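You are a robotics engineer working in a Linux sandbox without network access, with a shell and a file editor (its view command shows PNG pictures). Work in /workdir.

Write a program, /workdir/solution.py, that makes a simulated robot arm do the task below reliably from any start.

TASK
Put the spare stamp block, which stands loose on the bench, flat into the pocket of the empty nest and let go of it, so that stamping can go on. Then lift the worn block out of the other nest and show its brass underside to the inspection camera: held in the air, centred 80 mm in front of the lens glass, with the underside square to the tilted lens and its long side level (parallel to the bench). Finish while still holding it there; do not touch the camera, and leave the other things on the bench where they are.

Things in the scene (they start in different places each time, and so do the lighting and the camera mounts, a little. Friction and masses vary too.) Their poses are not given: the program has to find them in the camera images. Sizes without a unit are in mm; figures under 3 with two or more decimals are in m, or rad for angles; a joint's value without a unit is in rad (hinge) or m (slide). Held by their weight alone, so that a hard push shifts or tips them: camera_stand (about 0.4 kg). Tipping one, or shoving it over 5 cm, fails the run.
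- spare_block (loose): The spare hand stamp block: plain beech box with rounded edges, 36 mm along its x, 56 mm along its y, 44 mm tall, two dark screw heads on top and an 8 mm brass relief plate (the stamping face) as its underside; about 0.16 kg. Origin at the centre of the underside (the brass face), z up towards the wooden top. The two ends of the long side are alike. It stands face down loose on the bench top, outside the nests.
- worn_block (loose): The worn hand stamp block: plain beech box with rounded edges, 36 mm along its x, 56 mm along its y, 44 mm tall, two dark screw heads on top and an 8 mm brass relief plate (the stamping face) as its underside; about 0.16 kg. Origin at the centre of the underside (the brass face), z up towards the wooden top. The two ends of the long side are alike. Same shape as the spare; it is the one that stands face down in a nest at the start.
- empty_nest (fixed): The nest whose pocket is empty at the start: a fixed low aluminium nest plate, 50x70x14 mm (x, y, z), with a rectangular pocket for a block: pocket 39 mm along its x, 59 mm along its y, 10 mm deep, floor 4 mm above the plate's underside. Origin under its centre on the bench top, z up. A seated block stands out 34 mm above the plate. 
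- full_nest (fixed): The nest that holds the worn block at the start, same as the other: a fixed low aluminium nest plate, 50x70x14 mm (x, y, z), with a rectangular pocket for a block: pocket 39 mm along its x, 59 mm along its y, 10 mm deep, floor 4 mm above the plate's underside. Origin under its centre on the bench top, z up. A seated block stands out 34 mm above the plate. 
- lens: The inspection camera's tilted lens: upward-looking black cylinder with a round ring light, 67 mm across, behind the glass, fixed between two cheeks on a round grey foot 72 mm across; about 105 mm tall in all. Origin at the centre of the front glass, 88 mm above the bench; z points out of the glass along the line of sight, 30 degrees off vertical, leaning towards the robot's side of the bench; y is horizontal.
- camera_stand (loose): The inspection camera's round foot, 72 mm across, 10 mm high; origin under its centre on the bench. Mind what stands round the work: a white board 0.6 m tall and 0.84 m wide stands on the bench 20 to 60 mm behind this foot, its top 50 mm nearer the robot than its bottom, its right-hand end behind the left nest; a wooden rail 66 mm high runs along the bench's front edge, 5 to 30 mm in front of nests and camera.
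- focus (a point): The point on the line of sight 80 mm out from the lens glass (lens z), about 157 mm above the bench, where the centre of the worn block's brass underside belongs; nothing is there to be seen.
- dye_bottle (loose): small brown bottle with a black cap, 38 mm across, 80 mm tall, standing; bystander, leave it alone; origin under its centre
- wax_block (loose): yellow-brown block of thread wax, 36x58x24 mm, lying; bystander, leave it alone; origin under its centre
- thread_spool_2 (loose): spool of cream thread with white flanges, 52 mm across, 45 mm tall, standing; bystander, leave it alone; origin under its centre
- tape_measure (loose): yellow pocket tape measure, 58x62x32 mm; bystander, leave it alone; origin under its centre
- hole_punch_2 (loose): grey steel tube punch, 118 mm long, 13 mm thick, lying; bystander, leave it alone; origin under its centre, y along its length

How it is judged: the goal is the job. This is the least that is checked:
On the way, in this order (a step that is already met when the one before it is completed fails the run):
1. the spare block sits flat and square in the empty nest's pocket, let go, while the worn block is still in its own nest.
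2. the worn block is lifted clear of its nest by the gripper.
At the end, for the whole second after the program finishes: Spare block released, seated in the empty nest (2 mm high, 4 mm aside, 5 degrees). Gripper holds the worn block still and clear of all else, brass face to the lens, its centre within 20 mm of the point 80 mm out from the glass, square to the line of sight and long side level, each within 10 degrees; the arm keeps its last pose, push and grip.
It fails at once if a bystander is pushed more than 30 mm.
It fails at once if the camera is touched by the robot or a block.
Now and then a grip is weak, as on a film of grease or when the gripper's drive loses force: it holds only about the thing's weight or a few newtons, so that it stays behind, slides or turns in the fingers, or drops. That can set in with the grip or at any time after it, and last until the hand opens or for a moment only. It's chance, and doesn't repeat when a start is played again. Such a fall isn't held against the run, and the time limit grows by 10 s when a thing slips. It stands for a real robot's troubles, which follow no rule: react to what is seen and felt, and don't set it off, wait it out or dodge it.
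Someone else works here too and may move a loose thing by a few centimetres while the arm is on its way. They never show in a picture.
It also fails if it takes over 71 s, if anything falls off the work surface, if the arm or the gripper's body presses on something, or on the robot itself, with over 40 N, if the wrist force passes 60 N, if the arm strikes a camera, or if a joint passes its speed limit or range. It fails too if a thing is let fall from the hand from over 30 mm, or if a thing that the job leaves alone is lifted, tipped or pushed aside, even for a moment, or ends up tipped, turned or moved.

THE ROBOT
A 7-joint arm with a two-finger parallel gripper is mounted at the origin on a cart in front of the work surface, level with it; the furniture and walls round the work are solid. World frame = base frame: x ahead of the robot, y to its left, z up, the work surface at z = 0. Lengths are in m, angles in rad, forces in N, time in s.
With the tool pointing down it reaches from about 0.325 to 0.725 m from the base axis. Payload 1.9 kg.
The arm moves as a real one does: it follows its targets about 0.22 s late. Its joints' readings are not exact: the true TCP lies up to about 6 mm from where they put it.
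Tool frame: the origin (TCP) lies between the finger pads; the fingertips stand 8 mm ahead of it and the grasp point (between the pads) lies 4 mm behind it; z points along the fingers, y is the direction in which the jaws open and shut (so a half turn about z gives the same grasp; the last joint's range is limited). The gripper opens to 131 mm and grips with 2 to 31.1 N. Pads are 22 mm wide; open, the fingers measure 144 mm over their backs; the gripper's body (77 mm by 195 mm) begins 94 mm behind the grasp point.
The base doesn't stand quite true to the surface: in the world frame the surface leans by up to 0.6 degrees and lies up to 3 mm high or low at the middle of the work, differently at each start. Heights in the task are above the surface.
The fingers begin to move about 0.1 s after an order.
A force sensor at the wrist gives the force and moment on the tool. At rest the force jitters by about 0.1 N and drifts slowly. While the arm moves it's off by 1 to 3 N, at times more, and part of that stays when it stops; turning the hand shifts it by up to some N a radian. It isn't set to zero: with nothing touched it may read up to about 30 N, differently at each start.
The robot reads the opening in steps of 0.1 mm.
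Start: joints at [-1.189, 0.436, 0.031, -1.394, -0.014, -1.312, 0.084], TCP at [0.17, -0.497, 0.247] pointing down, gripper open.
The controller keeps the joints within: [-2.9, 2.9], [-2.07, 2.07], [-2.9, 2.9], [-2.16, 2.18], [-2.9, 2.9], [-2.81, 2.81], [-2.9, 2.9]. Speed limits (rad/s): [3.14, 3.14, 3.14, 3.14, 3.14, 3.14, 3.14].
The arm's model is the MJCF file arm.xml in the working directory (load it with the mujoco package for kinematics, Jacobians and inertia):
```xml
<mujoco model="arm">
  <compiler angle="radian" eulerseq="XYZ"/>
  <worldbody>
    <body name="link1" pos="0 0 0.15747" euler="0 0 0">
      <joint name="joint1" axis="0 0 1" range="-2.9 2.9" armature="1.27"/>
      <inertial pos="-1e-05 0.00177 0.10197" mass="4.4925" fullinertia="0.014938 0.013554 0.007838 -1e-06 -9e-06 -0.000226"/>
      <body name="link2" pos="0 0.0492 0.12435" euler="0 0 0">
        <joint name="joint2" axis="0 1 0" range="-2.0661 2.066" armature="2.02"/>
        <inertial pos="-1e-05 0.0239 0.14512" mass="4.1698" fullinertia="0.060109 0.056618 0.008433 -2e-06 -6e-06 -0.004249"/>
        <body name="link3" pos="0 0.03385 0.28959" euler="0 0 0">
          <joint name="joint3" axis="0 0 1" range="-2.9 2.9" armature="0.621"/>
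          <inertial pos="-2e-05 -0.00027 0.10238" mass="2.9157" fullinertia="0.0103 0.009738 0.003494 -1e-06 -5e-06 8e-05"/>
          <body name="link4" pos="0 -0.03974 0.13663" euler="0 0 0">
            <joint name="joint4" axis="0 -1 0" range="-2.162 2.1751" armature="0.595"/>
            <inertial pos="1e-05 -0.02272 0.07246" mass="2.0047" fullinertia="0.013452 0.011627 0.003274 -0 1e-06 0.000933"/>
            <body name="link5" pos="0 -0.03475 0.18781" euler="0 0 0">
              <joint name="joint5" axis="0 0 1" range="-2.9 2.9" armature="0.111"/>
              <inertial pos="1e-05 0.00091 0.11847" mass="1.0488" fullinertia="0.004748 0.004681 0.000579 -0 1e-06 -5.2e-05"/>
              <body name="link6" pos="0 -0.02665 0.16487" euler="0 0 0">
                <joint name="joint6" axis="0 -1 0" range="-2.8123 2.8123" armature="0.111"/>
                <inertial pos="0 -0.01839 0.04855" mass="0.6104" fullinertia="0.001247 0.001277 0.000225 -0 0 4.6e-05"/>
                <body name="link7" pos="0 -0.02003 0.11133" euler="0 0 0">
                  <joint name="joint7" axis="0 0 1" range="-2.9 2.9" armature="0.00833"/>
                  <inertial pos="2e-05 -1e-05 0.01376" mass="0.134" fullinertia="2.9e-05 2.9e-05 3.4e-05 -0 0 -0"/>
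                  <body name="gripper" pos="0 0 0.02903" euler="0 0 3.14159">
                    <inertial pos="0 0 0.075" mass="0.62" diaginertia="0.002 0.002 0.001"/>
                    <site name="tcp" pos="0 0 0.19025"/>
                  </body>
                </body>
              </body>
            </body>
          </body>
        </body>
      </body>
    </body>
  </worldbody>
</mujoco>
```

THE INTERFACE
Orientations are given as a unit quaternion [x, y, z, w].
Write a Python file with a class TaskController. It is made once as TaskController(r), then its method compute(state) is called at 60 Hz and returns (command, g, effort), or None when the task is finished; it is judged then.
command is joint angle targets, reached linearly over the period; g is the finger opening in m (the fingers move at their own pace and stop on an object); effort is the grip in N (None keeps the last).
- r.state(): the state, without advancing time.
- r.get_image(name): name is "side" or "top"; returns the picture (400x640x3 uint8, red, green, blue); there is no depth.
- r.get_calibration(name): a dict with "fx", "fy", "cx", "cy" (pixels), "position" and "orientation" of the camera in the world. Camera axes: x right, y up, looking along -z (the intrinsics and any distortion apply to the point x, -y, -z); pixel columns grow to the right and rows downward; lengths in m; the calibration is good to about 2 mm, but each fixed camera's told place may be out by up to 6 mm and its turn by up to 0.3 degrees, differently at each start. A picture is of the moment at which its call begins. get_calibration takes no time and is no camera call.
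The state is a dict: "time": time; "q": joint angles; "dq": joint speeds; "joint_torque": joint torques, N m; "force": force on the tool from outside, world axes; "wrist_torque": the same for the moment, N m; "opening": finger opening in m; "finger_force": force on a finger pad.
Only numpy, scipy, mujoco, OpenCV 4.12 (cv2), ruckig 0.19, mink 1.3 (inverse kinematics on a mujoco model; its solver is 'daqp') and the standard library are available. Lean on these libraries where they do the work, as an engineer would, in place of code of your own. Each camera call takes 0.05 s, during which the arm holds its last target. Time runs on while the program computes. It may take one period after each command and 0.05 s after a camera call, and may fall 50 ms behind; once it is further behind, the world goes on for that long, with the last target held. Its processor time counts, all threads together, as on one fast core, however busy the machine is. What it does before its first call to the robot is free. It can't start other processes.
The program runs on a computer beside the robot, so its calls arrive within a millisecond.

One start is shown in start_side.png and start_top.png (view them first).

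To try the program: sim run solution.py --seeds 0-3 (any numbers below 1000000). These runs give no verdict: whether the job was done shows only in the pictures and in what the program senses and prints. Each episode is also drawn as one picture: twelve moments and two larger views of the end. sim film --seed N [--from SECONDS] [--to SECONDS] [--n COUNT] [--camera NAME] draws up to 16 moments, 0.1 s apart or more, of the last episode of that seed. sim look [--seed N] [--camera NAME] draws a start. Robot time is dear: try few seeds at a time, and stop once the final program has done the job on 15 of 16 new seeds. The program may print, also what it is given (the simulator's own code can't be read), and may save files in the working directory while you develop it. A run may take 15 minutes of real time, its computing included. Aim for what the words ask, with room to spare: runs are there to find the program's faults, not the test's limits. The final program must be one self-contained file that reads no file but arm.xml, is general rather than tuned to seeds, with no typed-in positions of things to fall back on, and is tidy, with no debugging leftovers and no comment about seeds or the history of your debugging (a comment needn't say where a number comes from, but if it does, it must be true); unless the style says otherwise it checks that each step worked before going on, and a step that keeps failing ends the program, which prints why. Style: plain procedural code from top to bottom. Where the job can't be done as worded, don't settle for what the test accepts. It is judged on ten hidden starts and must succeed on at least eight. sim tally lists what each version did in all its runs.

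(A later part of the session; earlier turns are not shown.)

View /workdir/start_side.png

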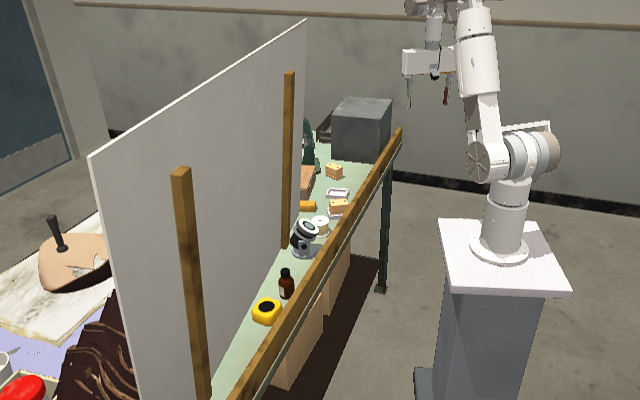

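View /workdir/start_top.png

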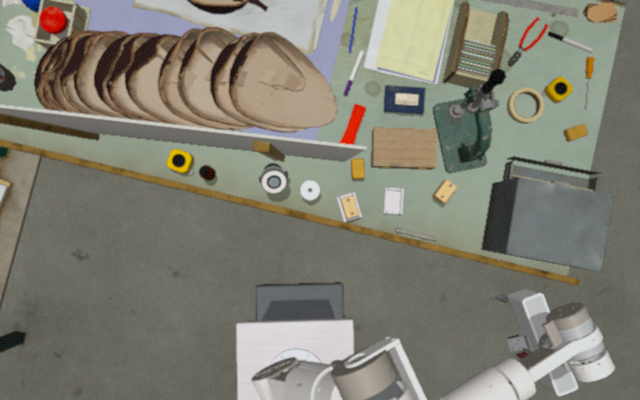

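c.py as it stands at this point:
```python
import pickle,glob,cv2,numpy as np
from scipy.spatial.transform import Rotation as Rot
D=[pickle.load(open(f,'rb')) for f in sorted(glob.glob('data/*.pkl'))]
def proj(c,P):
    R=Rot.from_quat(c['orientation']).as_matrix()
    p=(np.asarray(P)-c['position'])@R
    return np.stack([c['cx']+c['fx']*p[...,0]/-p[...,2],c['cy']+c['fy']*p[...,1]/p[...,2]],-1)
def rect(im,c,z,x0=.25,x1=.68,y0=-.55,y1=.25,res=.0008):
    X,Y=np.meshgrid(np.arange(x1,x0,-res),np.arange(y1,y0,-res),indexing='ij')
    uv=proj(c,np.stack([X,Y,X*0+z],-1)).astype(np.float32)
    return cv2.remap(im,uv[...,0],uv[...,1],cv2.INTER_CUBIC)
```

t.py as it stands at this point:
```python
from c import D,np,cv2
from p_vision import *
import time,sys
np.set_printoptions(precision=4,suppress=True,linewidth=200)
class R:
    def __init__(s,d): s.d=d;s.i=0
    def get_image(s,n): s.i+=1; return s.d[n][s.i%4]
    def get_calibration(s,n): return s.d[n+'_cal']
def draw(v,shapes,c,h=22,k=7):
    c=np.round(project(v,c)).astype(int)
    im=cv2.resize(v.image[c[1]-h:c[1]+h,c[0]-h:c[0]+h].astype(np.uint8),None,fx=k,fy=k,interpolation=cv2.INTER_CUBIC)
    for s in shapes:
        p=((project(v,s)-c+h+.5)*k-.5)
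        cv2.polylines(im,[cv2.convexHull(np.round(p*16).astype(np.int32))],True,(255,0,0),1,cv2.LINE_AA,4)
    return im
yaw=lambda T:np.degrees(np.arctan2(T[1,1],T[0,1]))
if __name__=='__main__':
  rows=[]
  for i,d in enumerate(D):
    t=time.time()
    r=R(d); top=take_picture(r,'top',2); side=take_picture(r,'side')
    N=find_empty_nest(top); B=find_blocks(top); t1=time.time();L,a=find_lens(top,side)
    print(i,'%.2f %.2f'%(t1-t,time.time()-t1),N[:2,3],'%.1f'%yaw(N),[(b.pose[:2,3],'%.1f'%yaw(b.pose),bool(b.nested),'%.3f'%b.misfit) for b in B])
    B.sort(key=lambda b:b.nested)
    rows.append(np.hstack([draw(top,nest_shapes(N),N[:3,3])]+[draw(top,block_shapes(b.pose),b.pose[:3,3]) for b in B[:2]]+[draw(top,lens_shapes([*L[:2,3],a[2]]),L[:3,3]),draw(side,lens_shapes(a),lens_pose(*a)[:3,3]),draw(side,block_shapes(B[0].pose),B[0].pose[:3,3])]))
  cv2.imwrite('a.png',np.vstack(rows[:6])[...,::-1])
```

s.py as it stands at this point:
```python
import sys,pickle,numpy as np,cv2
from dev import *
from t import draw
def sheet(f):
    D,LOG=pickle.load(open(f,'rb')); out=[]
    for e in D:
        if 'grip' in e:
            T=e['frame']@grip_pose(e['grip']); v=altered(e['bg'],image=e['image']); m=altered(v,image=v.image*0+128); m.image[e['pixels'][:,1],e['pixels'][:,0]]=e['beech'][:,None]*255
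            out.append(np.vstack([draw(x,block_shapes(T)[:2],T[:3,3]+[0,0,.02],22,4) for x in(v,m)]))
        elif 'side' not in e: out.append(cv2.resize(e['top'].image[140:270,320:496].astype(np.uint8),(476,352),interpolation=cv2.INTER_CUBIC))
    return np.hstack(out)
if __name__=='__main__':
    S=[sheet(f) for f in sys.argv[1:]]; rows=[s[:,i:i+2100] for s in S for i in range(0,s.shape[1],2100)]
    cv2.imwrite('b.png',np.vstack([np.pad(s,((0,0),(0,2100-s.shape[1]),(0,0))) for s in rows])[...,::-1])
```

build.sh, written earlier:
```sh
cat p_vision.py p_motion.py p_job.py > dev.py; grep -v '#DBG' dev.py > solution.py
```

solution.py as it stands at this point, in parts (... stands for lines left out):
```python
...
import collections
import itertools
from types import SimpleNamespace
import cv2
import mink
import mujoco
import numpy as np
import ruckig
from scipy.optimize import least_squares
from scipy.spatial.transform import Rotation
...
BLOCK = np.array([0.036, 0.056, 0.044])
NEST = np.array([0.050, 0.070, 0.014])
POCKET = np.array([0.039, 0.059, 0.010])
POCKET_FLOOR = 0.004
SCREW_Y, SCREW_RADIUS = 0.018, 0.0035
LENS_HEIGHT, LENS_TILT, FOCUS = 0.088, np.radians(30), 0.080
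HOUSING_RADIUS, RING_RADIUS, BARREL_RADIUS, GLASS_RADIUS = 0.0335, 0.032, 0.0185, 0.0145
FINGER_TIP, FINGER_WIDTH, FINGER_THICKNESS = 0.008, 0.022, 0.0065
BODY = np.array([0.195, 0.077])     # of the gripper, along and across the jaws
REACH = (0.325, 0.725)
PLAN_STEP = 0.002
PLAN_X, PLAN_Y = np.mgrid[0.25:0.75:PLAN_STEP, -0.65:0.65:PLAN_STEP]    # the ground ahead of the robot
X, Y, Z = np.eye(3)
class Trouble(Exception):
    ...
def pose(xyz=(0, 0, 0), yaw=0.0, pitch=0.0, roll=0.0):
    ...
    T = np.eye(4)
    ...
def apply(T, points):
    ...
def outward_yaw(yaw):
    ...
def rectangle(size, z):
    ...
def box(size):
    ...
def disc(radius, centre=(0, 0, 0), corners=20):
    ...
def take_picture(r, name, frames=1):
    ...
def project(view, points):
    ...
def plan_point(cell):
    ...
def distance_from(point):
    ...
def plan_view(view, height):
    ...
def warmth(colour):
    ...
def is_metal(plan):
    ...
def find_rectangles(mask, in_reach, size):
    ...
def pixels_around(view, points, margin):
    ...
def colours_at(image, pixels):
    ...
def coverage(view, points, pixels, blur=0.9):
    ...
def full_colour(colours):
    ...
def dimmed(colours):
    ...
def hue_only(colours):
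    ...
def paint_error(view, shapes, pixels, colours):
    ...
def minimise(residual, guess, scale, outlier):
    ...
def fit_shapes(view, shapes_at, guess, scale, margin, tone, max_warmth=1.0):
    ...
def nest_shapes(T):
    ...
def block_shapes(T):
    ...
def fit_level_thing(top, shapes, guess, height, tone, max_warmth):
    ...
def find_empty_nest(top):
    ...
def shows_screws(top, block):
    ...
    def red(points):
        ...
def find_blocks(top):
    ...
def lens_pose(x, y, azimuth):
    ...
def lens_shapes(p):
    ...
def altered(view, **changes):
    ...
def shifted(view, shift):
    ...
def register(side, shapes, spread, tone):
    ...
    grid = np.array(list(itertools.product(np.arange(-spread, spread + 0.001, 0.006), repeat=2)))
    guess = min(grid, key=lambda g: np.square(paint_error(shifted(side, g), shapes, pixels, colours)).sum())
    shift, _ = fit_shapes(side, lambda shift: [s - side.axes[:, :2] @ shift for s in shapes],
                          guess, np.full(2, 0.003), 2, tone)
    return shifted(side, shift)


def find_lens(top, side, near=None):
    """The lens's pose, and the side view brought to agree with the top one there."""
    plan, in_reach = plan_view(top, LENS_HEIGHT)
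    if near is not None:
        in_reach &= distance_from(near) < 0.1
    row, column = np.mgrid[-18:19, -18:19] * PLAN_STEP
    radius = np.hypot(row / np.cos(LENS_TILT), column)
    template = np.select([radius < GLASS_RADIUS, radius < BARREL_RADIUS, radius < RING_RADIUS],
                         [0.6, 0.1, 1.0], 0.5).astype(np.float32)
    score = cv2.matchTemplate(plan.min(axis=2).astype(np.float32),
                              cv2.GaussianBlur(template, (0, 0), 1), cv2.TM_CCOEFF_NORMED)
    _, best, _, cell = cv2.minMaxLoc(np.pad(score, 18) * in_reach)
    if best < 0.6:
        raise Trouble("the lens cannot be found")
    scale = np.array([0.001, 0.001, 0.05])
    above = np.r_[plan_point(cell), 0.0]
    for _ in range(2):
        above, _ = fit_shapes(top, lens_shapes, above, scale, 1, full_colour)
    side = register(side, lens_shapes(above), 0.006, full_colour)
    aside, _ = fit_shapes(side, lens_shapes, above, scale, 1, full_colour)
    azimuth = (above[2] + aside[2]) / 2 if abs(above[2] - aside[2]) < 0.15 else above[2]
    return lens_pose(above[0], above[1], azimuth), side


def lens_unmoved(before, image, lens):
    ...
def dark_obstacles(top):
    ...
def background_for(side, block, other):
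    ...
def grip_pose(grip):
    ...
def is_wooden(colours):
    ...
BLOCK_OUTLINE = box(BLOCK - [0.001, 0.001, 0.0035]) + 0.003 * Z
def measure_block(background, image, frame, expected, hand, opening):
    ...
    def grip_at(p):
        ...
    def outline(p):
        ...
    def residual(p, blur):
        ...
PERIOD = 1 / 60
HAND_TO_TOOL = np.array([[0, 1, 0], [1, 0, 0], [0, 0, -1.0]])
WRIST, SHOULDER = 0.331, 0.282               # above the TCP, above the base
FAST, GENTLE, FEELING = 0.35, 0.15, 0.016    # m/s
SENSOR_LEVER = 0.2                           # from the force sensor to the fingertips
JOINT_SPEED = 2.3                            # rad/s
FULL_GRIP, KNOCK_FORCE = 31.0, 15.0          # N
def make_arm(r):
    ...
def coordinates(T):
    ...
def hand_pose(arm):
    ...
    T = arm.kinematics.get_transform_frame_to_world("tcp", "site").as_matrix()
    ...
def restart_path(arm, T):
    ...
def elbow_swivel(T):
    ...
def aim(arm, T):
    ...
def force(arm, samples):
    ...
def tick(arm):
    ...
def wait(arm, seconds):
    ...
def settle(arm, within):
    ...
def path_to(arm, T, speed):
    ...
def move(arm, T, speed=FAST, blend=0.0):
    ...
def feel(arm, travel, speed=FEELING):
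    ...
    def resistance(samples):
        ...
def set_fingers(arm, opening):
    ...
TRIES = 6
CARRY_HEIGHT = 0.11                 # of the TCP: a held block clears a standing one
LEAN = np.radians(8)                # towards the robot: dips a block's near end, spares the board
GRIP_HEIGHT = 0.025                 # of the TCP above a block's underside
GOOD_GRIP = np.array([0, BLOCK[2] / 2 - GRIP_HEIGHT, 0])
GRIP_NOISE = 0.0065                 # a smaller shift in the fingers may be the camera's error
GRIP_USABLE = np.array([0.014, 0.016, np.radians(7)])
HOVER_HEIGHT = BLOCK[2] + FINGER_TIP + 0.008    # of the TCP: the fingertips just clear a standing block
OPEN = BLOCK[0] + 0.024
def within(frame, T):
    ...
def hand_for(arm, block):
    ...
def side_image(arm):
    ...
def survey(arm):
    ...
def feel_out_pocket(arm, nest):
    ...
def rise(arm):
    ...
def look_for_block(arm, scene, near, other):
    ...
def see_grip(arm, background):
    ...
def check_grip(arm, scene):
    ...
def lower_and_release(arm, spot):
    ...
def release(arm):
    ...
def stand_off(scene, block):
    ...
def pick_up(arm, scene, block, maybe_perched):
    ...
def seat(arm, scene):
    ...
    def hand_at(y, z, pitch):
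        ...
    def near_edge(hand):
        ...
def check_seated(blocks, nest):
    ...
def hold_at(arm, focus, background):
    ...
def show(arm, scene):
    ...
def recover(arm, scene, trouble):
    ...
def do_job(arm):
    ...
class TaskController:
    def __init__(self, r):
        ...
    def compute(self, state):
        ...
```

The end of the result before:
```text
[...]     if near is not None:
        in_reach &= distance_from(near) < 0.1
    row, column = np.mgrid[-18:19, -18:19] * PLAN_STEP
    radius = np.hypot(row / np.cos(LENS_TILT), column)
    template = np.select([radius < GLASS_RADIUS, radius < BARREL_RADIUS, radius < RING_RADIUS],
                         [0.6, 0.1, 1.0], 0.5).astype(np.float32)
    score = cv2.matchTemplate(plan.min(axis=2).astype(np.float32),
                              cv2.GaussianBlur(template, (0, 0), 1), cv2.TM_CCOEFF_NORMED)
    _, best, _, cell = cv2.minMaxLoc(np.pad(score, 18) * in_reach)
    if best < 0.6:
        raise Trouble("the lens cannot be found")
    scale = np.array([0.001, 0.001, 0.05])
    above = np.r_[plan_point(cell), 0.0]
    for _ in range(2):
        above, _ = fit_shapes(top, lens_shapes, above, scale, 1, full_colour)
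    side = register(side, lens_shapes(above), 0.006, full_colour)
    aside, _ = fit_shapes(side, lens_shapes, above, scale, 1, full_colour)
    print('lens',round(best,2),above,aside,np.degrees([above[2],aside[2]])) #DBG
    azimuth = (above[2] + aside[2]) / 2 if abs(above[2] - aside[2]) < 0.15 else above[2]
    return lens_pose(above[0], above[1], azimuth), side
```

```bash
cd /workdir && cat grab.py; ls data; sim run grab.py --seeds 307 | tail -3; ls -t data | head -2
```

```text
import numpy as np, cv2, pickle, os, time
class TaskController:
    def __init__(s, r):
        s.r=r
        d={}
        for n in ("top","side"):
            d[n]=[r.get_image(n) for _ in range(4)]
            d[n+"_cal"]=r.get_calibration(n)
            print(d[n+"_cal"])
        print(r.state())
        os.makedirs("data",exist_ok=True)
        k=len(os.listdir("data"))
        pickle.dump(d,open(f"data/{time.time_ns()}.pkl","wb"))
    def compute(s,st): return None
1799219655116625118.pkl
1799219667703558991.pkl
1799219668077770588.pkl
1799219669172288911.pkl
1799219669833951414.pkl
1799219674062608549.pkl
1799219674360657562.pkl
1799219676245961541.pkl
1799219679122842908.pkl
1799219679708854367.pkl
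1799219681921776280.pkl
1799219682604367518.pkl
           -9.57693135e-04,  6.28705521e-04, -1.71782485e-04]), 'joint_torque': array([-2.13135481e-02, -2.55696678e+01, -1.53362712e+00,  8.79147080e+00,
           -6.54610210e-01,  4.35758726e-02,  1.14781299e-03]), 'force': array([-8.61658056, -2.68375808, -3.7123357 ]), 'wrist_torque': array([ 0.07294189,  0.10444091, -0.24983681]), 'finger_force': 0.0, 'opening': 0.131274}
1 run
1799222978706883603.pkl
1799219682604367518.pkl
```

```bash
cd /workdir && cat > ln.py <<'E'
from c import D
import glob,pickle,sys
from solution import *
class R:
    def __init__(s,d): s.d=d;s.i=0
    def get_image(s,n): s.i+=1; return s.d[n][s.i%4]
    def get_calibration(s,n): return s.d[n+'_cal']
V=[take_picture(R(d),'top',3) for d in D]
for f in sorted(glob.glob('log/r*.pkl')):
    try:
        e=pickle.load(open(f,'rb'))[0][0]; V.append(altered(e['top'],image=e['top'].image.astype(np.float32)))
    except Exception as x: pass
U=[];seen=set()
for v in V:
    k=tuple(np.round(v.position,5))
    if k not in seen: seen.add(k);U.append(v)
row, column = np.mgrid[-18:19, -18:19] * PLAN_STEP
radius = np.hypot(row / np.cos(LENS_TILT), column)
def sc(plan,in_reach,t):
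    s=np.pad(cv2.matchTemplate(plan,cv2.GaussianBlur(t.astype(np.float32),(0,0),1),cv2.TM_CCOEFF_NORMED),18)*in_reach
    s=s.astype(np.float32);_,b,_,c=cv2.minMaxLoc(s); cv2.circle(s,c,15,0,-1); return b,s.max(),c
if __name__=='__main__':
  out=[]
  for i,v in enumerate(U):
    plan,ir=plan_view(v,LENS_HEIGHT); p=plan.min(axis=2).astype(np.float32)
    t=np.select([radius < GLASS_RADIUS, radius < BARREL_RADIUS, radius < RING_RADIUS],[0.6, 0.1, 1.0], 0.5)
    b,s,c=sc(p,ir,t); print(i,'%.2f %.2f'%(b,s),plan_point(c).round(3))
    out.append(cv2.resize(np.clip(plan[c[1]-25:c[1]+25,c[0]-25:c[0]+25]*160,0,255).astype(np.uint8),None,fx=4,fy=4,interpolation=cv2.INTER_CUBIC))
  while len(out)%8: out.append(out[0]*0)
  cv2.imwrite('a.png',np.vstack([np.hstack(out[i:i+8]) for i in range(0,len(out),8)])[...,::-1])
E
python ln.py
```

View /workdir/a.png

```text
0 0.80 0.42 [0.534 0.072]
1 0.87 0.40 [0.522 0.058]
2 0.79 0.46 [0.53  0.114]
3 0.84 0.38 [0.52  0.074]
4 0.82 0.37 [0.534 0.08 ]
5 0.89 0.49 [0.524 0.128]
6 0.85 0.38 [0.528 0.056]
7 0.86 0.40 [0.534 0.108]
8 0.84 0.41 [0.53  0.096]
9 0.87 0.39 [0.532 0.052]
10 0.81 0.35 [0.538 0.072]
11 0.81 0.36 [0.516 0.072]
12 0.59 0.42 [0.534 0.136]
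13 0.85 0.49 [0.528 0.106]
14 0.86 0.38 [0.534 0.064]
15 0.81 0.41 [0.528 0.152]
16 0.90 0.37 [0.518 0.064]
17 0.87 0.38 [0.52  0.074]
18 0.81 0.38 [0.532 0.108]
19 0.85 0.37 [0.518 0.082]
20 0.85 0.46 [0.526 0.078]
21 0.88 0.39 [0.516 0.072]
22 0.86 0.36 [0.526 0.12 ]
23 0.86 0.34 [0.532 0.03 ]
24 0.85 0.37 [0.524 0.09 ]
25 0.84 0.42 [0.522 0.142]
26 0.83 0.41 [0.518 0.074]
27 0.89 0.40 [0.52  0.096]
28 0.84 0.36 [0.522 0.044]
29 0.85 0.39 [0.528 0.094]
30 0.81 0.35 [0.524 0.074]
31 0.86 0.41 [0.522 0.118]
32 0.86 0.53 [0.524 0.046]
33 0.85 0.41 [0.522 0.136]
```

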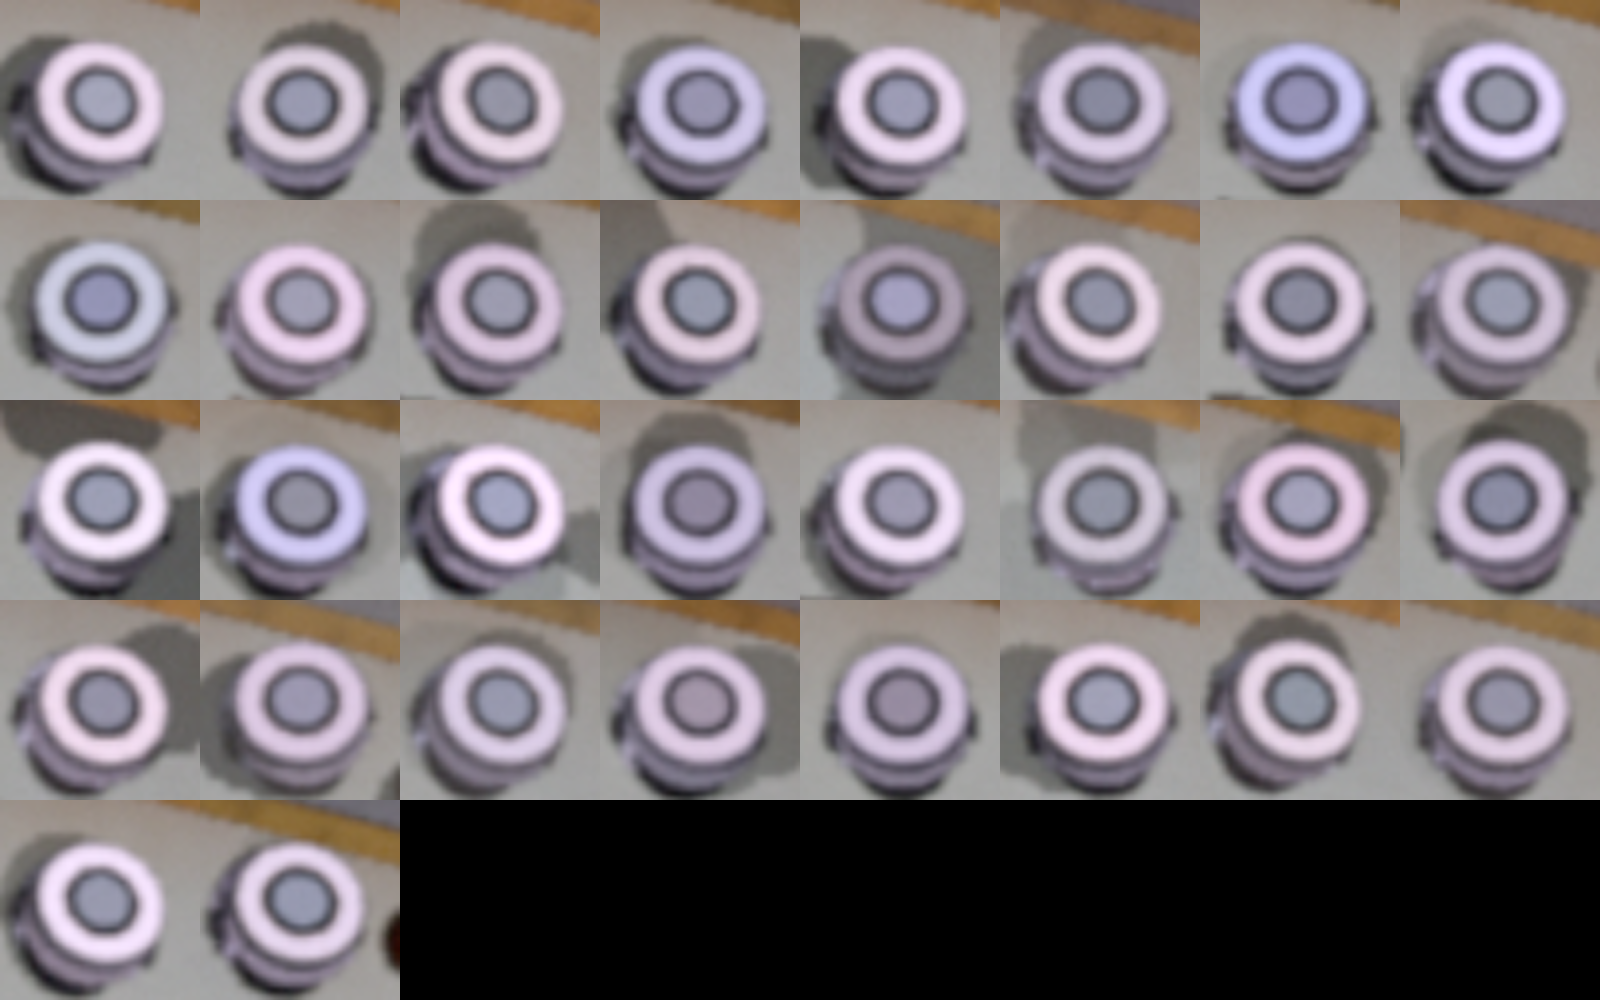

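```bash
cd /workdir && cat > ln2.py <<'E'
from ln import *
rng=np.random.default_rng(0)
def hp(a,s): a=a.astype(np.float32); return a-cv2.GaussianBlur(a,(0,0),s)
def T(n,g,b,r,o):
    row, column = np.mgrid[-n:n+1, -n:n+1] * PLAN_STEP
    radius = np.hypot(row / np.cos(LENS_TILT), column)
    return cv2.GaussianBlur(np.select([radius < GLASS_RADIUS, radius < BARREL_RADIUS, radius < RING_RADIUS],[g,b,r], o).astype(np.float32),(0,0),1)
M={'old':(lambda p:p,T(18,.6,.1,1,.5)),'mid':(lambda p:p,T(18,.8,.1,.9,.5)),'small':(lambda p:p,T(11,1,0,1,1)),
 'hp2':(lambda p:hp(p,2),hp(T(13,1,0,1,1),2)),'hp3':(lambda p:hp(p,3),hp(T(18,.8,.1,.9,.6),3)),'loghp2':(lambda p:hp(np.log(p+.1),2),hp(T(12,1,0,1,1),2)),'hp2b':(lambda p:hp(p,2),hp(T(18,.8,.1,.9,.6),2))}
res={k:[] for k in M}
for v in U:
    plan,ir=plan_view(v,LENS_HEIGHT); p0=plan.min(axis=2).astype(np.float32)
    _,_,c0=sc(p0,ir,np.select([radius < GLASS_RADIUS, radius < BARREL_RADIUS, radius < RING_RADIUS],[0.6, 0.1, 1.0], 0.5))
    x,y=plan_point(c0)
    for j in range(4):
        p=p0.copy()
        if j:
            a=rng.uniform(0,6.28); p*=np.where((PLAN_X-x)*np.cos(a)+(PLAN_Y-y)*np.sin(a)>rng.uniform(-.02,.02),.7,1).astype(np.float32)
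        for k,(f,t) in M.items():
            s=(np.pad(cv2.matchTemplate(f(p).astype(np.float32),t,cv2.TM_CCOEFF_NORMED),len(t)//2)*ir).astype(np.float32)
            b=s[c0[1]-2:c0[1]+3,c0[0]-2:c0[0]+3].max(); cv2.circle(s,c0,6,0,-1); res[k].append((b,s.max()))
for k,r in res.items():
    r=np.array(r); print(k,'real min %.2f shadowed-start %.2f synth min %.2f rival max %.2f min gap %.2f'%(r[::4,0].min(),r[48,0],r[:,0].min(),r[:,1].max(),(r[:,0]-r[:,1]).min()))
E
python ln2.py
```

```text
old real min 0.59 shadowed-start 0.59 synth min 0.52 rival max 0.54 min gap 0.11
mid real min 0.72 shadowed-start 0.72 synth min 0.52 rival max 0.50 min gap 0.07
small real min 0.66 shadowed-start 0.88 synth min 0.51 rival max 0.55 min gap -0.03
hp2 real min 0.67 shadowed-start 0.79 synth min 0.59 rival max 0.64 min gap 0.00
hp3 real min 0.74 shadowed-start 0.83 synth min 0.68 rival max 0.64 min gap 0.06
loghp2 real min 0.72 shadowed-start 0.83 synth min 0.67 rival max 0.69 min gap 0.01
hp2b real min 0.70 shadowed-start 0.81 synth min 0.64 rival max 0.64 min gap 0.02
```

```bash
cd /workdir && python - <<'E'
import re
s=open('ln2.py').read()
a=s.index("M={"); b=s.index("res=")
s=s[:a]+"""M={f'hp{g} {w} {n}':((lambda p,g=g,w=w:p-w*cv2.GaussianBlur(p,(0,0),g)),(lambda t:t-w*cv2.GaussianBlur(t,(0,0),g))(T(n,.8,.1,.9,.55))) for g in (3,5,8) for w in (.6,.8,1) for n in (18,)}
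"""+s[b:]
exec(s)
E
```

```text
hp3 0.6 18 real min 0.76 shadowed-start 0.80 synth min 0.65 rival max 0.45 min gap 0.25
hp3 0.8 18 real min 0.76 shadowed-start 0.82 synth min 0.69 rival max 0.49 min gap 0.24
hp3 1 18 real min 0.75 shadowed-start 0.83 synth min 0.70 rival max 0.63 min gap 0.08
hp5 0.6 18 real min 0.76 shadowed-start 0.78 synth min 0.66 rival max 0.45 min gap 0.24
hp5 0.8 18 real min 0.76 shadowed-start 0.79 synth min 0.69 rival max 0.47 min gap 0.27
hp5 1 18 real min 0.76 shadowed-start 0.80 synth min 0.71 rival max 0.52 min gap 0.22
hp8 0.6 18 real min 0.74 shadowed-start 0.74 synth min 0.63 rival max 0.44 min gap 0.22
hp8 0.8 18 real min 0.74 shadowed-start 0.75 synth min 0.65 rival max 0.44 min gap 0.26
hp8 1 18 real min 0.74 shadowed-start 0.74 synth min 0.67 rival max 0.45 min gap 0.28
```

```bash
cd /workdir && python - <<'E'
s=open('p_vision.py').read()
s=s.replace('''def find_lens(top, side, near=None):''','''def sharpened(picture):
    """A grey picture with most of its broad shading taken out, so that shadows count for little."""
    picture = picture.astype(np.float32)
    return picture - 0.8 * cv2.GaussianBlur(picture, (0, 0), 5)


def find_lens(top, side, near=None):''')
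s=s.replace('''                         [0.6, 0.1, 1.0], 0.5).astype(np.float32)
    score = cv2.matchTemplate(plan.min(axis=2).astype(np.float32),
                              cv2.GaussianBlur(template, (0, 0), 1), cv2.TM_CCOEFF_NORMED)''','''                         [0.8, 0.1, 0.9], 0.55)
    score = cv2.matchTemplate(sharpened(plan.min(axis=2)), sharpened(cv2.GaussianBlur(template, (0, 0), 1)),
                              cv2.TM_CCOEFF_NORMED)''')
s=s.replace('''    if best < 0.6:
        raise Trouble("the lens''','''    if best < 0.55:
        raise Trouble("the lens''')
open('p_vision.py','w').write(s)
E
sh build.sh; awk 'length>112' solution.py; cat > ln3.py <<'E'
from c import D
from dev import *
from t import R,draw
out=[]
for i,d in enumerate(D):
    r=R(d); top=take_picture(r,'top',3); side=take_picture(r,'side')
    sp=[b.pose for b in find_blocks(top) if not b.nested][0]
    side=register(side, block_shapes(sp)[:2], 0.024, dimmed)
    L,s=find_lens(top,side)
    az=np.arctan2(-L[1,2],-L[0,2]); p=[*L[:2,3],az]
    if i>=10: out.append(np.vstack([draw(top,lens_shapes(p),L[:3,3],22,10),draw(s,lens_shapes(p),L[:3,3],22,10)]))
cv2.imwrite('a.png',np.hstack(out)[...,::-1])
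E
python ln3.py | grep lens
```

View /workdir/a.png

```text
lens 0.82 [ 0.5329  0.0722 -0.3655] [ 0.5329  0.0721 -0.3975] [-20.9426 -22.7752]
lens 0.89 [0.5223 0.0583 0.1713] [0.5223 0.0582 0.1712] [9.8174 9.8066]
lens 0.76 [ 0.5289  0.1145 -0.4256] [ 0.5289  0.1144 -0.4433] [-24.3879 -25.4006]
lens 0.85 [ 0.5204  0.0744 -0.076 ] [ 0.5205  0.0743 -0.0517] [-4.3542 -2.9626]
lens 0.85 [ 0.5346  0.0803 -0.1264] [ 0.5346  0.0804 -0.12  ] [-7.2419 -6.8736]
lens 0.87 [0.5232 0.1286 0.1296] [0.5232 0.1282 0.0665] [7.4264 3.8098]
lens 0.88 [0.5271 0.0556 0.1574] [0.5271 0.0554 0.1461] [9.0187 8.3693]
lens 0.84 [ 0.5328  0.1081 -0.1992] [ 0.5326  0.1076 -0.2674] [-11.4137 -15.3234]
lens 0.85 [0.5287 0.0957 0.3287] [0.5286 0.0953 0.3176] [18.8352 18.1992]
lens 0.87 [ 0.5317  0.0524 -0.1884] [ 0.5318  0.0523 -0.2512] [-10.7951 -14.3937]
lens 0.85 [ 0.5379  0.0713 -0.1947] [ 0.538   0.0713 -0.191 ] [-11.1552 -10.9419]
lens 0.83 [ 0.5157  0.0711 -0.326 ] [ 0.5157  0.0711 -0.3084] [-18.6768 -17.6712]
lens 0.79 [0.5332 0.1357 0.1723] [0.5332 0.1358 0.1862] [ 9.8731 10.6708]
```

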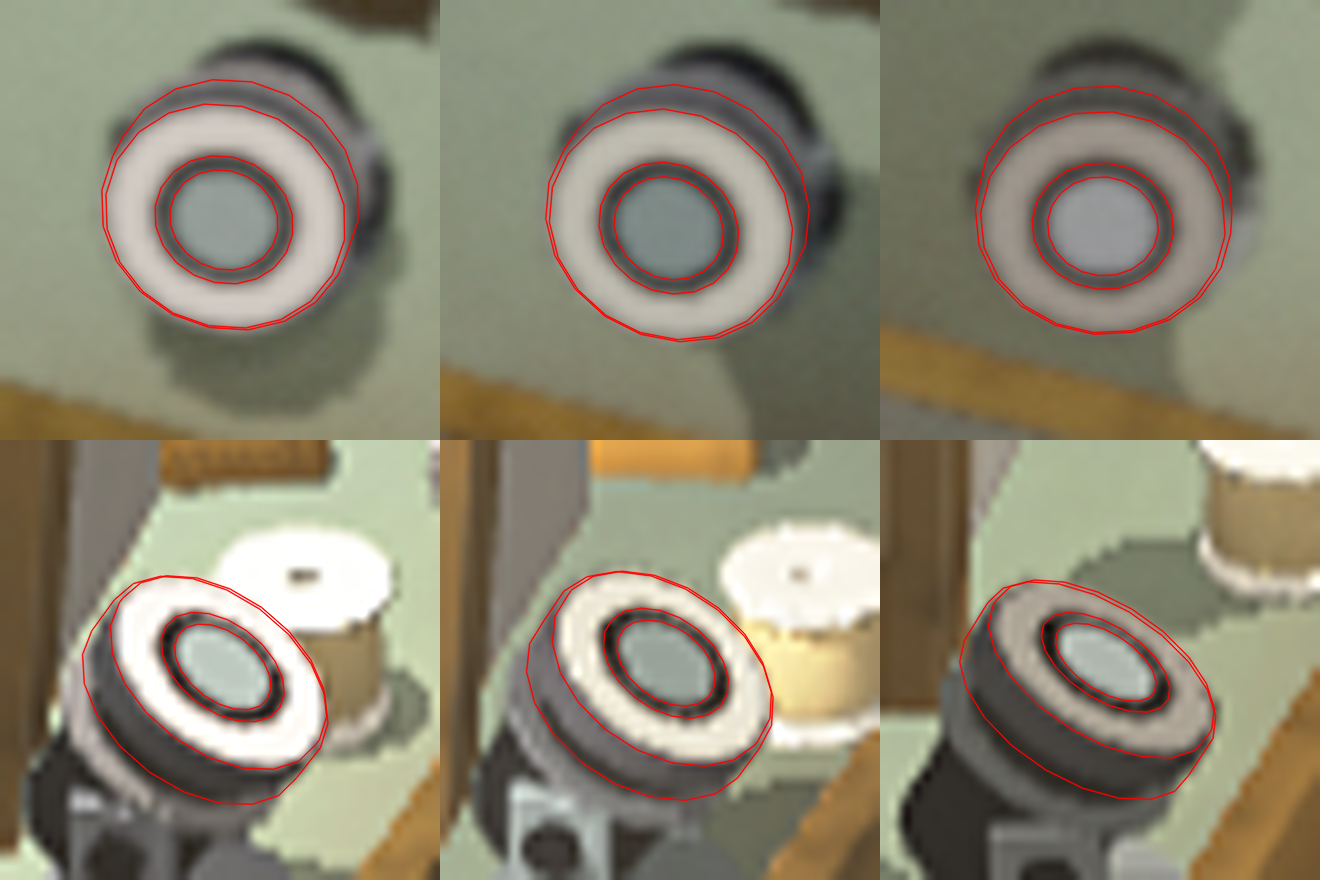

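```bash
cd /workdir && grep -c DBG solution.py; sim run solution.py --seeds 307 | grep -v -E "drawn|printed"; sim run solution.py --seeds 400-407 | grep -v -E "drawn|printed"
```

```text
0
seed 307: ran (34.66 s, 0.82 s of it while the program computed)
  peaks (forces smoothed over 0.04 s; joint_speed as a share of its limit): {'wrist_N': 6.93, 'joint_speed': 0.54}
    The spare block is seen 0.7 mm and 0.1 deg from the middle of its nest.
    The worn block is seen 3.9 mm and 1.1 deg off its aim.
    Done: the spare block is seated and the worn block is held at the focus.
1 run
seed 400: ran (34.76 s, 0.88 s of it while the program computed)
  peaks (forces smoothed over 0.04 s; joint_speed as a share of its limit): {'wrist_N': 8.16, 'joint_speed': 0.55}
    The spare block is seen 0.8 mm and 0.3 deg from the middle of its nest.
    The worn block is seen 4.0 mm and 6.6 deg off its aim.
    Done: the spare block is seated and the worn block is held at the focus.
seed 401: ran (35.08 s, 0.81 s of it while the program computed)
  peaks (forces smoothed over 0.04 s; joint_speed as a share of its limit): {'wrist_N': 7.03, 'joint_speed': 0.39}; upsets: ['spare_block was moved 19 mm at 1.8 s']
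    The spare block is seen 0.7 mm and 0.0 deg from the middle of its nest.
    The worn block is seen 3.1 mm and 2.4 deg off its aim.
    Done: the spare block is seated and the worn block is held at the focus.
seed 402: ran (50.65 s, 1.4 s of it while the program computed)
  peaks (forces smoothed over 0.04 s; joint_speed as a share of its limit): {'wrist_N': 7.85, 'joint_speed': 0.3}; upsets: ['spare_block was moved 20 mm at 1.4 s']
    12.4 s: the block seems to have been moved
    20.7 s: the block slid in the fingers as it was lifted
    29.2 s: the block slid in the fingers as it was lifted
    37.7 s: the block slid in the fingers as it was lifted
    41.1 s: the block seems to have been moved
    49.4 s: the block slid in the fingers as it was lifted
    Giving up: the spare block was not seated in 6 tries.
seed 403: stopped at 71.00 s: out of time (71.0 s, 1.4 s of it while the program computed)
  peaks (forces smoothed over 0.04 s; joint_speed as a share of its limit): {'wrist_N': 17.76, 'joint_speed': 0.52}; upsets: ['spare_block was moved 28 mm at 1.8 s']
    21.7 s: the hand knocked against something
    39.9 s: the hand knocked against something
    58.1 s: the hand knocked against something
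seed 404: ran (35.55 s, 0.9 s of it while the program computed)
  peaks (forces smoothed over 0.04 s; joint_speed as a share of its limit): {'wrist_N': 6.9, 'joint_speed': 0.49}; upsets: ['spare_block was moved 27 mm at 1.6 s']
    The spare block is seen 0.3 mm and 0.2 deg from the middle of its nest.
    The worn block is seen 2.8 mm and 0.4 deg off its aim.
    Done: the spare block is seated and the worn block is held at the focus.
seed 405: ran (34.34 s, 0.96 s of it while the program computed)
  peaks (forces smoothed over 0.04 s; joint_speed as a share of its limit): {'wrist_N': 7.14, 'joint_speed': 0.41}
    The spare block is seen 0.9 mm and 0.1 deg from the middle of its nest.
    The worn block is seen 1.9 mm and 3.2 deg off its aim.
    Done: the spare block is seated and the worn block is held at the focus.
seed 406: ran (33.84 s, 0.88 s of it while the program computed)
  peaks (forces smoothed over 0.04 s; joint_speed as a share of its limit): {'wrist_N': 6.73, 'joint_speed': 0.3}
    The spare block is seen 0.6 mm and 0.4 deg from the middle of its nest.
    The worn block is seen 1.7 mm and 4.2 deg off its aim.
    Done: the spare block is seated and the worn block is held at the focus.
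seed 407: ran (33.82 s, 0.82 s of it while the program computed)
  peaks (forces smoothed over 0.04 s; joint_speed as a share of its limit): {'wrist_N': 7.04, 'joint_speed': 0.47}
    The spare block is seen 0.6 mm and 0.3 deg from the middle of its nest.
    The worn block is seen 1.4 mm and 2.1 deg off its aim.
    Done: the spare block is seated and the worn block is held at the focus.
8 run
```

```bash
cd /workdir && sim run dev.py --seeds 402-403; cat tr.py
```

```text
seed 402: ran (50.54 s, 1.29 s of it while the program computed)
  peaks (forces smoothed over 0.04 s; joint_speed as a share of its limit): {'wrist_N': 7.85, 'joint_speed': 0.3}; upsets: ['spare_block was moved 20 mm at 1.4 s']
  printed:
    nest misfit 0.14
    lens 0.86 [0.51 0.11 0.16] [ 0.52  0.12 -0.3 ] [  9.14 -17.19]
    8.5 offset [ 1.39 -2.8  -0.1 ]
    10.5 look [ 462.2 -289.     4.   -98.9] [ 479.8 -390.     0.   -89.4] 0.05 0.04
    shift 0.000
      meas [-1.48 14.52 -8.71] 1.00 192
    12.3 s: the block seems to have been moved
    13.7 look [ 462.2 -289.     4.   -98.9] [ 479.8 -390.     0.   -89.4] 0.05 0.04
    shift 0.000
    18.4 F 31.0  meas [ -4.86 -18.16  -4.83] 0.76 163
    20.6 s: the block slid in the fingers as it was lifted
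    22.2 look [ 462.2 -289.     4.   -98.9] [ 480.  -391.3    0.   -90. ] 0.05 0.04
    shift 0.000
    26.9 F 31.0  meas [ -6.29 -19.26  -3.  ] 0.75 157
    29.1 s: the block slid in the fingers as it was lifted
    30.7 look [ 462.2 -289.     4.   -98.9] [ 480.2 -392.4    0.   -90.5] 0.05 0.04
    shift 0.000
    35.4 F 30.9  meas [ -6.43 -19.75  -3.04] 0.73 154
    37.6 s: the block slid in the fingers as it was lifted
    39.2 look [ 462.2 -289.     4.   -98.9] [ 480.4 -393.6    0.   -90.6] 0.05 0.04
    shift 0.000
      meas [-0.01 14.59 -7.16] 0.98 195
    41.0 s: the block seems to have been moved
    42.4 look [ 462.3 -289.     4.   -98.9] [ 480.4 -393.6    0.   -90.5] 0.05 0.04
    shift 0.000
    47.1 F 31.0  meas [ -6.53 -19.77  -2.05] 0.73 148
    49.2 s: the block slid in the fingers as it was lifted
    Giving up: the spare block was not seated in 6 tries.
    log/r1799223298858.pkl min grip 30.922658443450928
seed 403: stopped at 81.00 s: out of time (81.0 s, 1.76 s of it while the program computed)
  peaks (forces smoothed over 0.04 s; joint_speed as a share of its limit): {'wrist_N': 17.19, 'joint_speed': 0.52}; upsets: ['spare_block was moved 28 mm at 1.8 s']
  printed:
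    nest misfit 0.11
    lens 0.87 [0.53 0.11 0.12] [0.53 0.11 0.15] [6.74 8.84]
    8.0 offset [-4.13  7.   -2.78]
    10.0 look [ 457.  -292.2    4.   -75.5] [ 493.5 -406.4    0.  -129.2] 0.08 0.06
    shift 0.000
      meas [-0.75  0.93  0.38] 0.99 178
    14.8 F 30.9  meas [-2.13  1.84  1.45] 1.00 156
    16.8 F 30.9  meas [-0.4   0.19  0.11] 0.94 133
    19.4 dip [ -0.03 -22.43   7.2 ]
    20.8 wall [  0.39 -26.23   9.9 ]
    21.7 s: the hand knocked against something
    28.2 look [ 457.  -292.2    4.   -75.4] [ 491.9 -408.5    0.  -130. ] 0.08 0.06
    shift 0.000
      meas [ 0.37  0.55 -1.5 ] 0.99 178
    33.0 F 30.9  meas [-3.97  2.81  2.03] 1.00 155
    34.9 F 30.9  meas [-0.52  0.04 -0.05] 0.96 134
    37.6 dip [ -0.04 -22.42   7.2 ]
    39.0 wall [  0.39 -26.2    9.91]
    39.9 s: the hand knocked against something
    46.4 look [ 457.  -292.2    4.   -75.4] [ 491.9 -408.5    0.  -130. ] 0.08 0.06
    shift 0.000
      meas [ 0.15  0.56 -1.66] 0.99 178
    51.2 F 30.9  meas [-3.83  2.26  1.82] 1.00 155
    53.2 F 30.9  meas [-0.52  0.03 -0.05] 0.95 133
    55.8 dip [ -0.05 -22.42   7.19]
    57.2 wall [  0.4  -26.19   9.91]
    58.1 s: the hand knocked against something
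    64.6 look [ 457.  -292.2    4.   -75.4] [ 491.9 -408.4    0.  -129.9] 0.08 0.06
    shift 0.000
      meas [ 0.2   0.47 -2.  ] 0.99 181
    log/r1799223315958.pkl
    70.4 s: the fingers have lost their force
    72.1 look [ 457.  -292.2    4.   -75.4] [ 489.9 -410.     0.  -130.4] 0.08 0.06
    shift 0.000
      meas [-0.46  1.05 -0.33] 0.99 183
    76.9 F 30.9  meas [-3.12  2.66  0.72] 1.00 163
    78.9 F 30.9  meas [-0.48  0.04  0.02] 0.96 134
seed 402 drawn, picture: /workdir/pics/film_107_402.png
seed 403 drawn, picture: /workdir/pics/film_107_403.png
2 run
import pickle,sys
from dev import *
np.set_printoptions(precision=2,suppress=True,linewidth=200)
DB,LOG=pickle.load(open(sys.argv[1],'rb'))
L=[l for l in LOG if float(sys.argv[2])<l['time']<float(sys.argv[3])]; arm=make_arm(SimpleNamespace(state=lambda:LOG[0]))
for l in L[::int(sys.argv[4])]:
    arm.state=l; print('%.2f'%l['time'],coordinates(hand_pose(arm))*[1e3,1e3,1e3,57.3,57.3,57.3],l['force']-L[0]['force'],(l['wrist_torque']-L[0]['wrist_torque'])*5,'%.1f %.1f'%(l['opening']*1e3,l['finger_force']))
```

```bash
cd /workdir && python tr.py log/r1799223315958.pkl 18.6 22.2 4; python s.py log/r1799223298858.pkl; sim look --seed 402 --camera side; sim look --seed 402 --camera top; sim look --seed 403 --camera top
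```

View /workdir/b.png

```text
18.61 [ 448.22 -149.35   43.25  -76.51    8.      0.  ] [0. 0. 0.] [0. 0. 0.] 35.9 30.9
18.68 [ 448.21 -149.35   42.38  -76.51    8.      0.  ] [0.32 0.09 0.19] [-0.01  0.01  0.05] 35.9 30.9
18.74 [ 448.22 -149.36   41.52  -76.51    8.      0.  ] [ 0.01 -0.19  0.12] [-0.05  0.01  0.04] 35.9 30.9
18.81 [ 448.22 -149.36   40.66  -76.51    8.      0.  ] [0.14 0.37 0.06] [-0.02  0.02  0.02] 35.9 30.9
18.88 [ 448.23 -149.35   39.79  -76.51    8.      0.  ] [0.33 0.01 0.33] [-0.04  0.03  0.04] 35.9 30.9
18.94 [ 448.23 -149.35   38.93  -76.51    8.      0.  ] [ 0.27 -0.16  0.58] [-0.06  0.06  0.  ] 35.9 30.9
19.01 [ 448.23 -149.35   38.06  -76.51    8.      0.  ] [-0.05  0.36  0.18] [-0.05  0.05  0.03] 35.9 30.9
19.07 [ 448.24 -149.35   37.21  -76.51    8.     -0.  ] [ 0.27 -0.03 -0.14] [-0.07  0.05  0.01] 35.9 30.9
19.14 [ 448.24 -149.35   36.34  -76.51    8.     -0.  ] [ 0.32 -0.22 -0.19] [-0.07  0.03  0.02] 35.9 30.9
19.21 [ 448.23 -149.34   35.47  -76.51    8.      0.  ] [ 0.38  0.28 -0.21] [-0.04  0.01  0.06] 35.9 30.9
19.27 [ 448.23 -149.34   34.6   -76.51    8.      0.  ] [-0.23  0.26  0.31] [-0.1   0.02 -0.  ] 35.9 30.9
19.34 [ 448.23 -149.35   33.74  -76.51    8.      0.  ] [ 0.03 -0.    0.3 ] [-0.05  0.04  0.03] 35.9 30.9
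19.41 [ 448.23 -149.4    33.07  -76.49    8.      0.01] [-1.24  0.62  4.09] [1.17 0.28 0.35] 35.9 30.9
19.48 [ 448.32 -149.54   32.96  -76.48    8.02   -0.02] [-2.45  0.92  8.01] [2.03 0.64 0.54] 35.9 30.9
19.54 [ 448.33 -149.54   32.97  -76.48    8.03   -0.02] [-2.22  0.81  7.35] [1.71 0.74 0.46] 35.9 30.9
19.61 [ 448.32 -149.51   33.05  -76.53    8.03   -0.01] [-0.97  0.53  3.85] [0.9  0.12 0.29] 35.9 30.9
19.68 [ 448.16 -149.44   33.25  -76.57    8.01    0.01] [ 0.57 -0.38  0.08] [-0.14 -0.19  0.02] 35.9 30.9
19.74 [ 447.24 -149.22   33.53  -76.58    7.89    0.08] [-0.14  0.06 -0.34] [0.02 0.27 0.04] 35.9 30.9
19.81 [ 447.51 -149.35   34.14  -76.56    7.93    0.04] [ 0.03  0.05 -0.1 ] [-0.08 -0.04  0.04] 35.9 30.9
19.88 [ 447.42 -149.31   34.54  -76.56    7.92    0.05] [-0.    0.57 -0.1 ] [0.01 0.14 0.06] 35.9 30.9
19.94 [ 447.53 -149.38   34.82  -76.56    7.94    0.04] [-0.11  0.22  0.06] [-0.04  0.08  0.07] 35.9 30.9
20.01 [ 447.77 -149.43   35.1   -76.55    7.96    0.02] [-0.03  0.08 -0.05] [-0.04  0.01  0.06] 35.9 30.9
20.07 [ 447.87 -149.48   35.25  -76.55    7.97    0.01] [0.12 0.3  0.14] [-0.04  0.05  0.05] 35.9 30.9
20.14 [ 447.91 -149.51   35.35  -76.54    7.98    0.01] [0.08 0.26 0.06] [-0.01  0.08  0.04] 35.9 30.9
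20.21 [ 447.95 -149.5    35.44  -76.54    7.99    0.01] [-0.09  0.27  0.15] [0.   0.04 0.05] 35.9 30.9
20.27 [ 448.   -149.68   35.62  -76.55    8.01   -0.01] [ 0.09 -0.18  0.08] [-0.04  0.03  0.04] 35.9 30.9
20.34 [ 447.98 -149.93   35.85  -76.53    8.03   -0.03] [ 0.05 -0.01  0.13] [-0.08 -0.08  0.  ] 35.9 30.9
20.41 [ 447.32 -149.98   35.82  -76.52    8.01   -0.02] [-0.14 -0.01  0.48] [-0.02  0.08  0.01] 35.9 30.9
20.48 [ 446.63 -150.11   35.71  -76.51    7.99   -0.02] [ 0.05  0.41 -0.16] [-0.04  0.05  0.01] 35.9 30.9
20.54 [ 446.1  -150.21   35.69  -76.52    7.99   -0.02] [ 0.27  0.08 -0.03] [-0.05  0.04  0.01] 35.9 30.9
20.61 [ 445.56 -150.29   35.68  -76.52    8.     -0.02] [0.13 0.15 0.19] [-0.01  0.04  0.03] 35.9 30.9
20.68 [ 444.99 -150.41   35.65  -76.53    8.     -0.01] [0.08 0.03 0.09] [-0.05  0.01  0.04] 35.9 30.9
20.74 [ 444.72 -150.56   35.71  -76.53    8.03   -0.03] [ 0.48 -0.18  0.05] [-0.09 -0.34  0.  ] 35.9 30.9
20.81 [ 444.57 -150.73   35.83  -76.53    8.07   -0.05] [ 0.86 -0.13 -0.29] [-0.08 -0.77 -0.06] 35.9 30.9
20.88 [ 444.44 -150.86   35.94  -76.54    8.11   -0.07] [1.1  0.03 0.08] [-0.12 -1.18 -0.09] 35.9 30.9
20.94 [ 444.45 -150.87   35.91  -76.53    8.1    -0.07] [ 0.88 -0.22 -0.01] [-0.31 -0.95 -0.04] 35.9 30.9
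21.01 [ 444.5  -150.87   36.01  -76.58    8.07   -0.05] [ 0.55 -0.4   0.21] [-0.36 -0.6  -0.02] 35.9 30.9
21.07 [ 444.64 -150.62   35.94  -76.61    8.01   -0.01] [ 0.36 -0.13  0.24] [-0.22 -0.38  0.  ] 35.9 30.9
21.14 [ 444.71 -150.48   35.74  -76.62    7.8     0.02] [ 0.49 -0.11  0.14] [-0.12 -0.16  0.01] 35.9 30.9
21.21 [ 444.9  -150.24   35.42  -76.6     7.42    0.04] [0.36 0.08 0.34] [-0.02  0.01  0.02] 35.9 30.9
21.27 [ 445.39 -149.98   35.06  -76.57    6.94    0.05] [0.44 0.26 0.66] [-0.02 -0.03  0.05] 35.9 30.9
21.34 [ 445.96 -149.86   34.75  -76.55    6.38    0.04] [0.3  0.34 0.91] [-0.06 -0.12  0.06] 35.9 30.9
21.41 [ 446.38 -149.69   34.4   -76.53    5.76    0.05] [-0.12  0.74  0.82] [-0.02 -0.16  0.04] 35.9 30.9
21.48 [ 446.72 -149.63   34.32  -76.5     5.1     0.05] [-0.68  0.74  3.79] [0.73 0.22 0.25] 35.9 30.9
21.54 [ 447.31 -149.79   34.58  -76.48    4.47    0.01] [-1.65 -0.25  6.58] [1.04 0.41 0.32] 35.9 30.9
21.61 [ 447.98 -149.98   34.86  -76.48    3.85   -0.03] [-2.45  0.62  9.48] [1.46 0.7  0.41] 35.9 30.9
21.68 [ 448.69 -150.2    35.15  -76.47    3.22   -0.08] [-2.54  0.74 12.32] [1.77 0.82 0.47] 35.9 30.9
21.74 [ 449.3  -150.33   35.44  -76.46    2.57   -0.11] [-3.94  0.6  15.43] [2.3  1.19 0.51] 35.9 30.9
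21.81 [ 449.86 -150.35   35.7   -76.43    1.95   -0.13] [-4.42  0.88 19.16] [2.34 2.14 0.33] 35.8 30.9
21.88 [ 451.05 -150.09   35.72  -76.38    2.18   -0.17] [-2.63  0.94 13.57] [1.99 0.54 0.3 ] 35.9 30.9
21.94 [ 450.97 -150.05   35.69  -76.43    2.58   -0.16] [-0.44 -0.1   4.88] [ 0.43 -1.21  0.07] 35.9 31.0
22.01 [ 449.04 -149.22   36.13  -76.41    2.64   -0.  ] [-0.2   0.39  0.38] [ 0.15 -0.45  0.08] 35.9 31.0
22.07 [ 447.46 -148.97   39.89  -76.43    2.67    0.09] [-1.12  0.65  0.45] [ 0.11 -0.06  0.12] 35.9 31.0
22.14 [ 448.23 -149.52   46.5   -76.4     2.95   -0.01] [-1.    0.    0.14] [-0.12 -0.49  0.05] 35.9 31.0
picture: /workdir/pics/look_3.png
picture: /workdir/pics/look_4.png
picture: /workdir/pics/look_5.png
```

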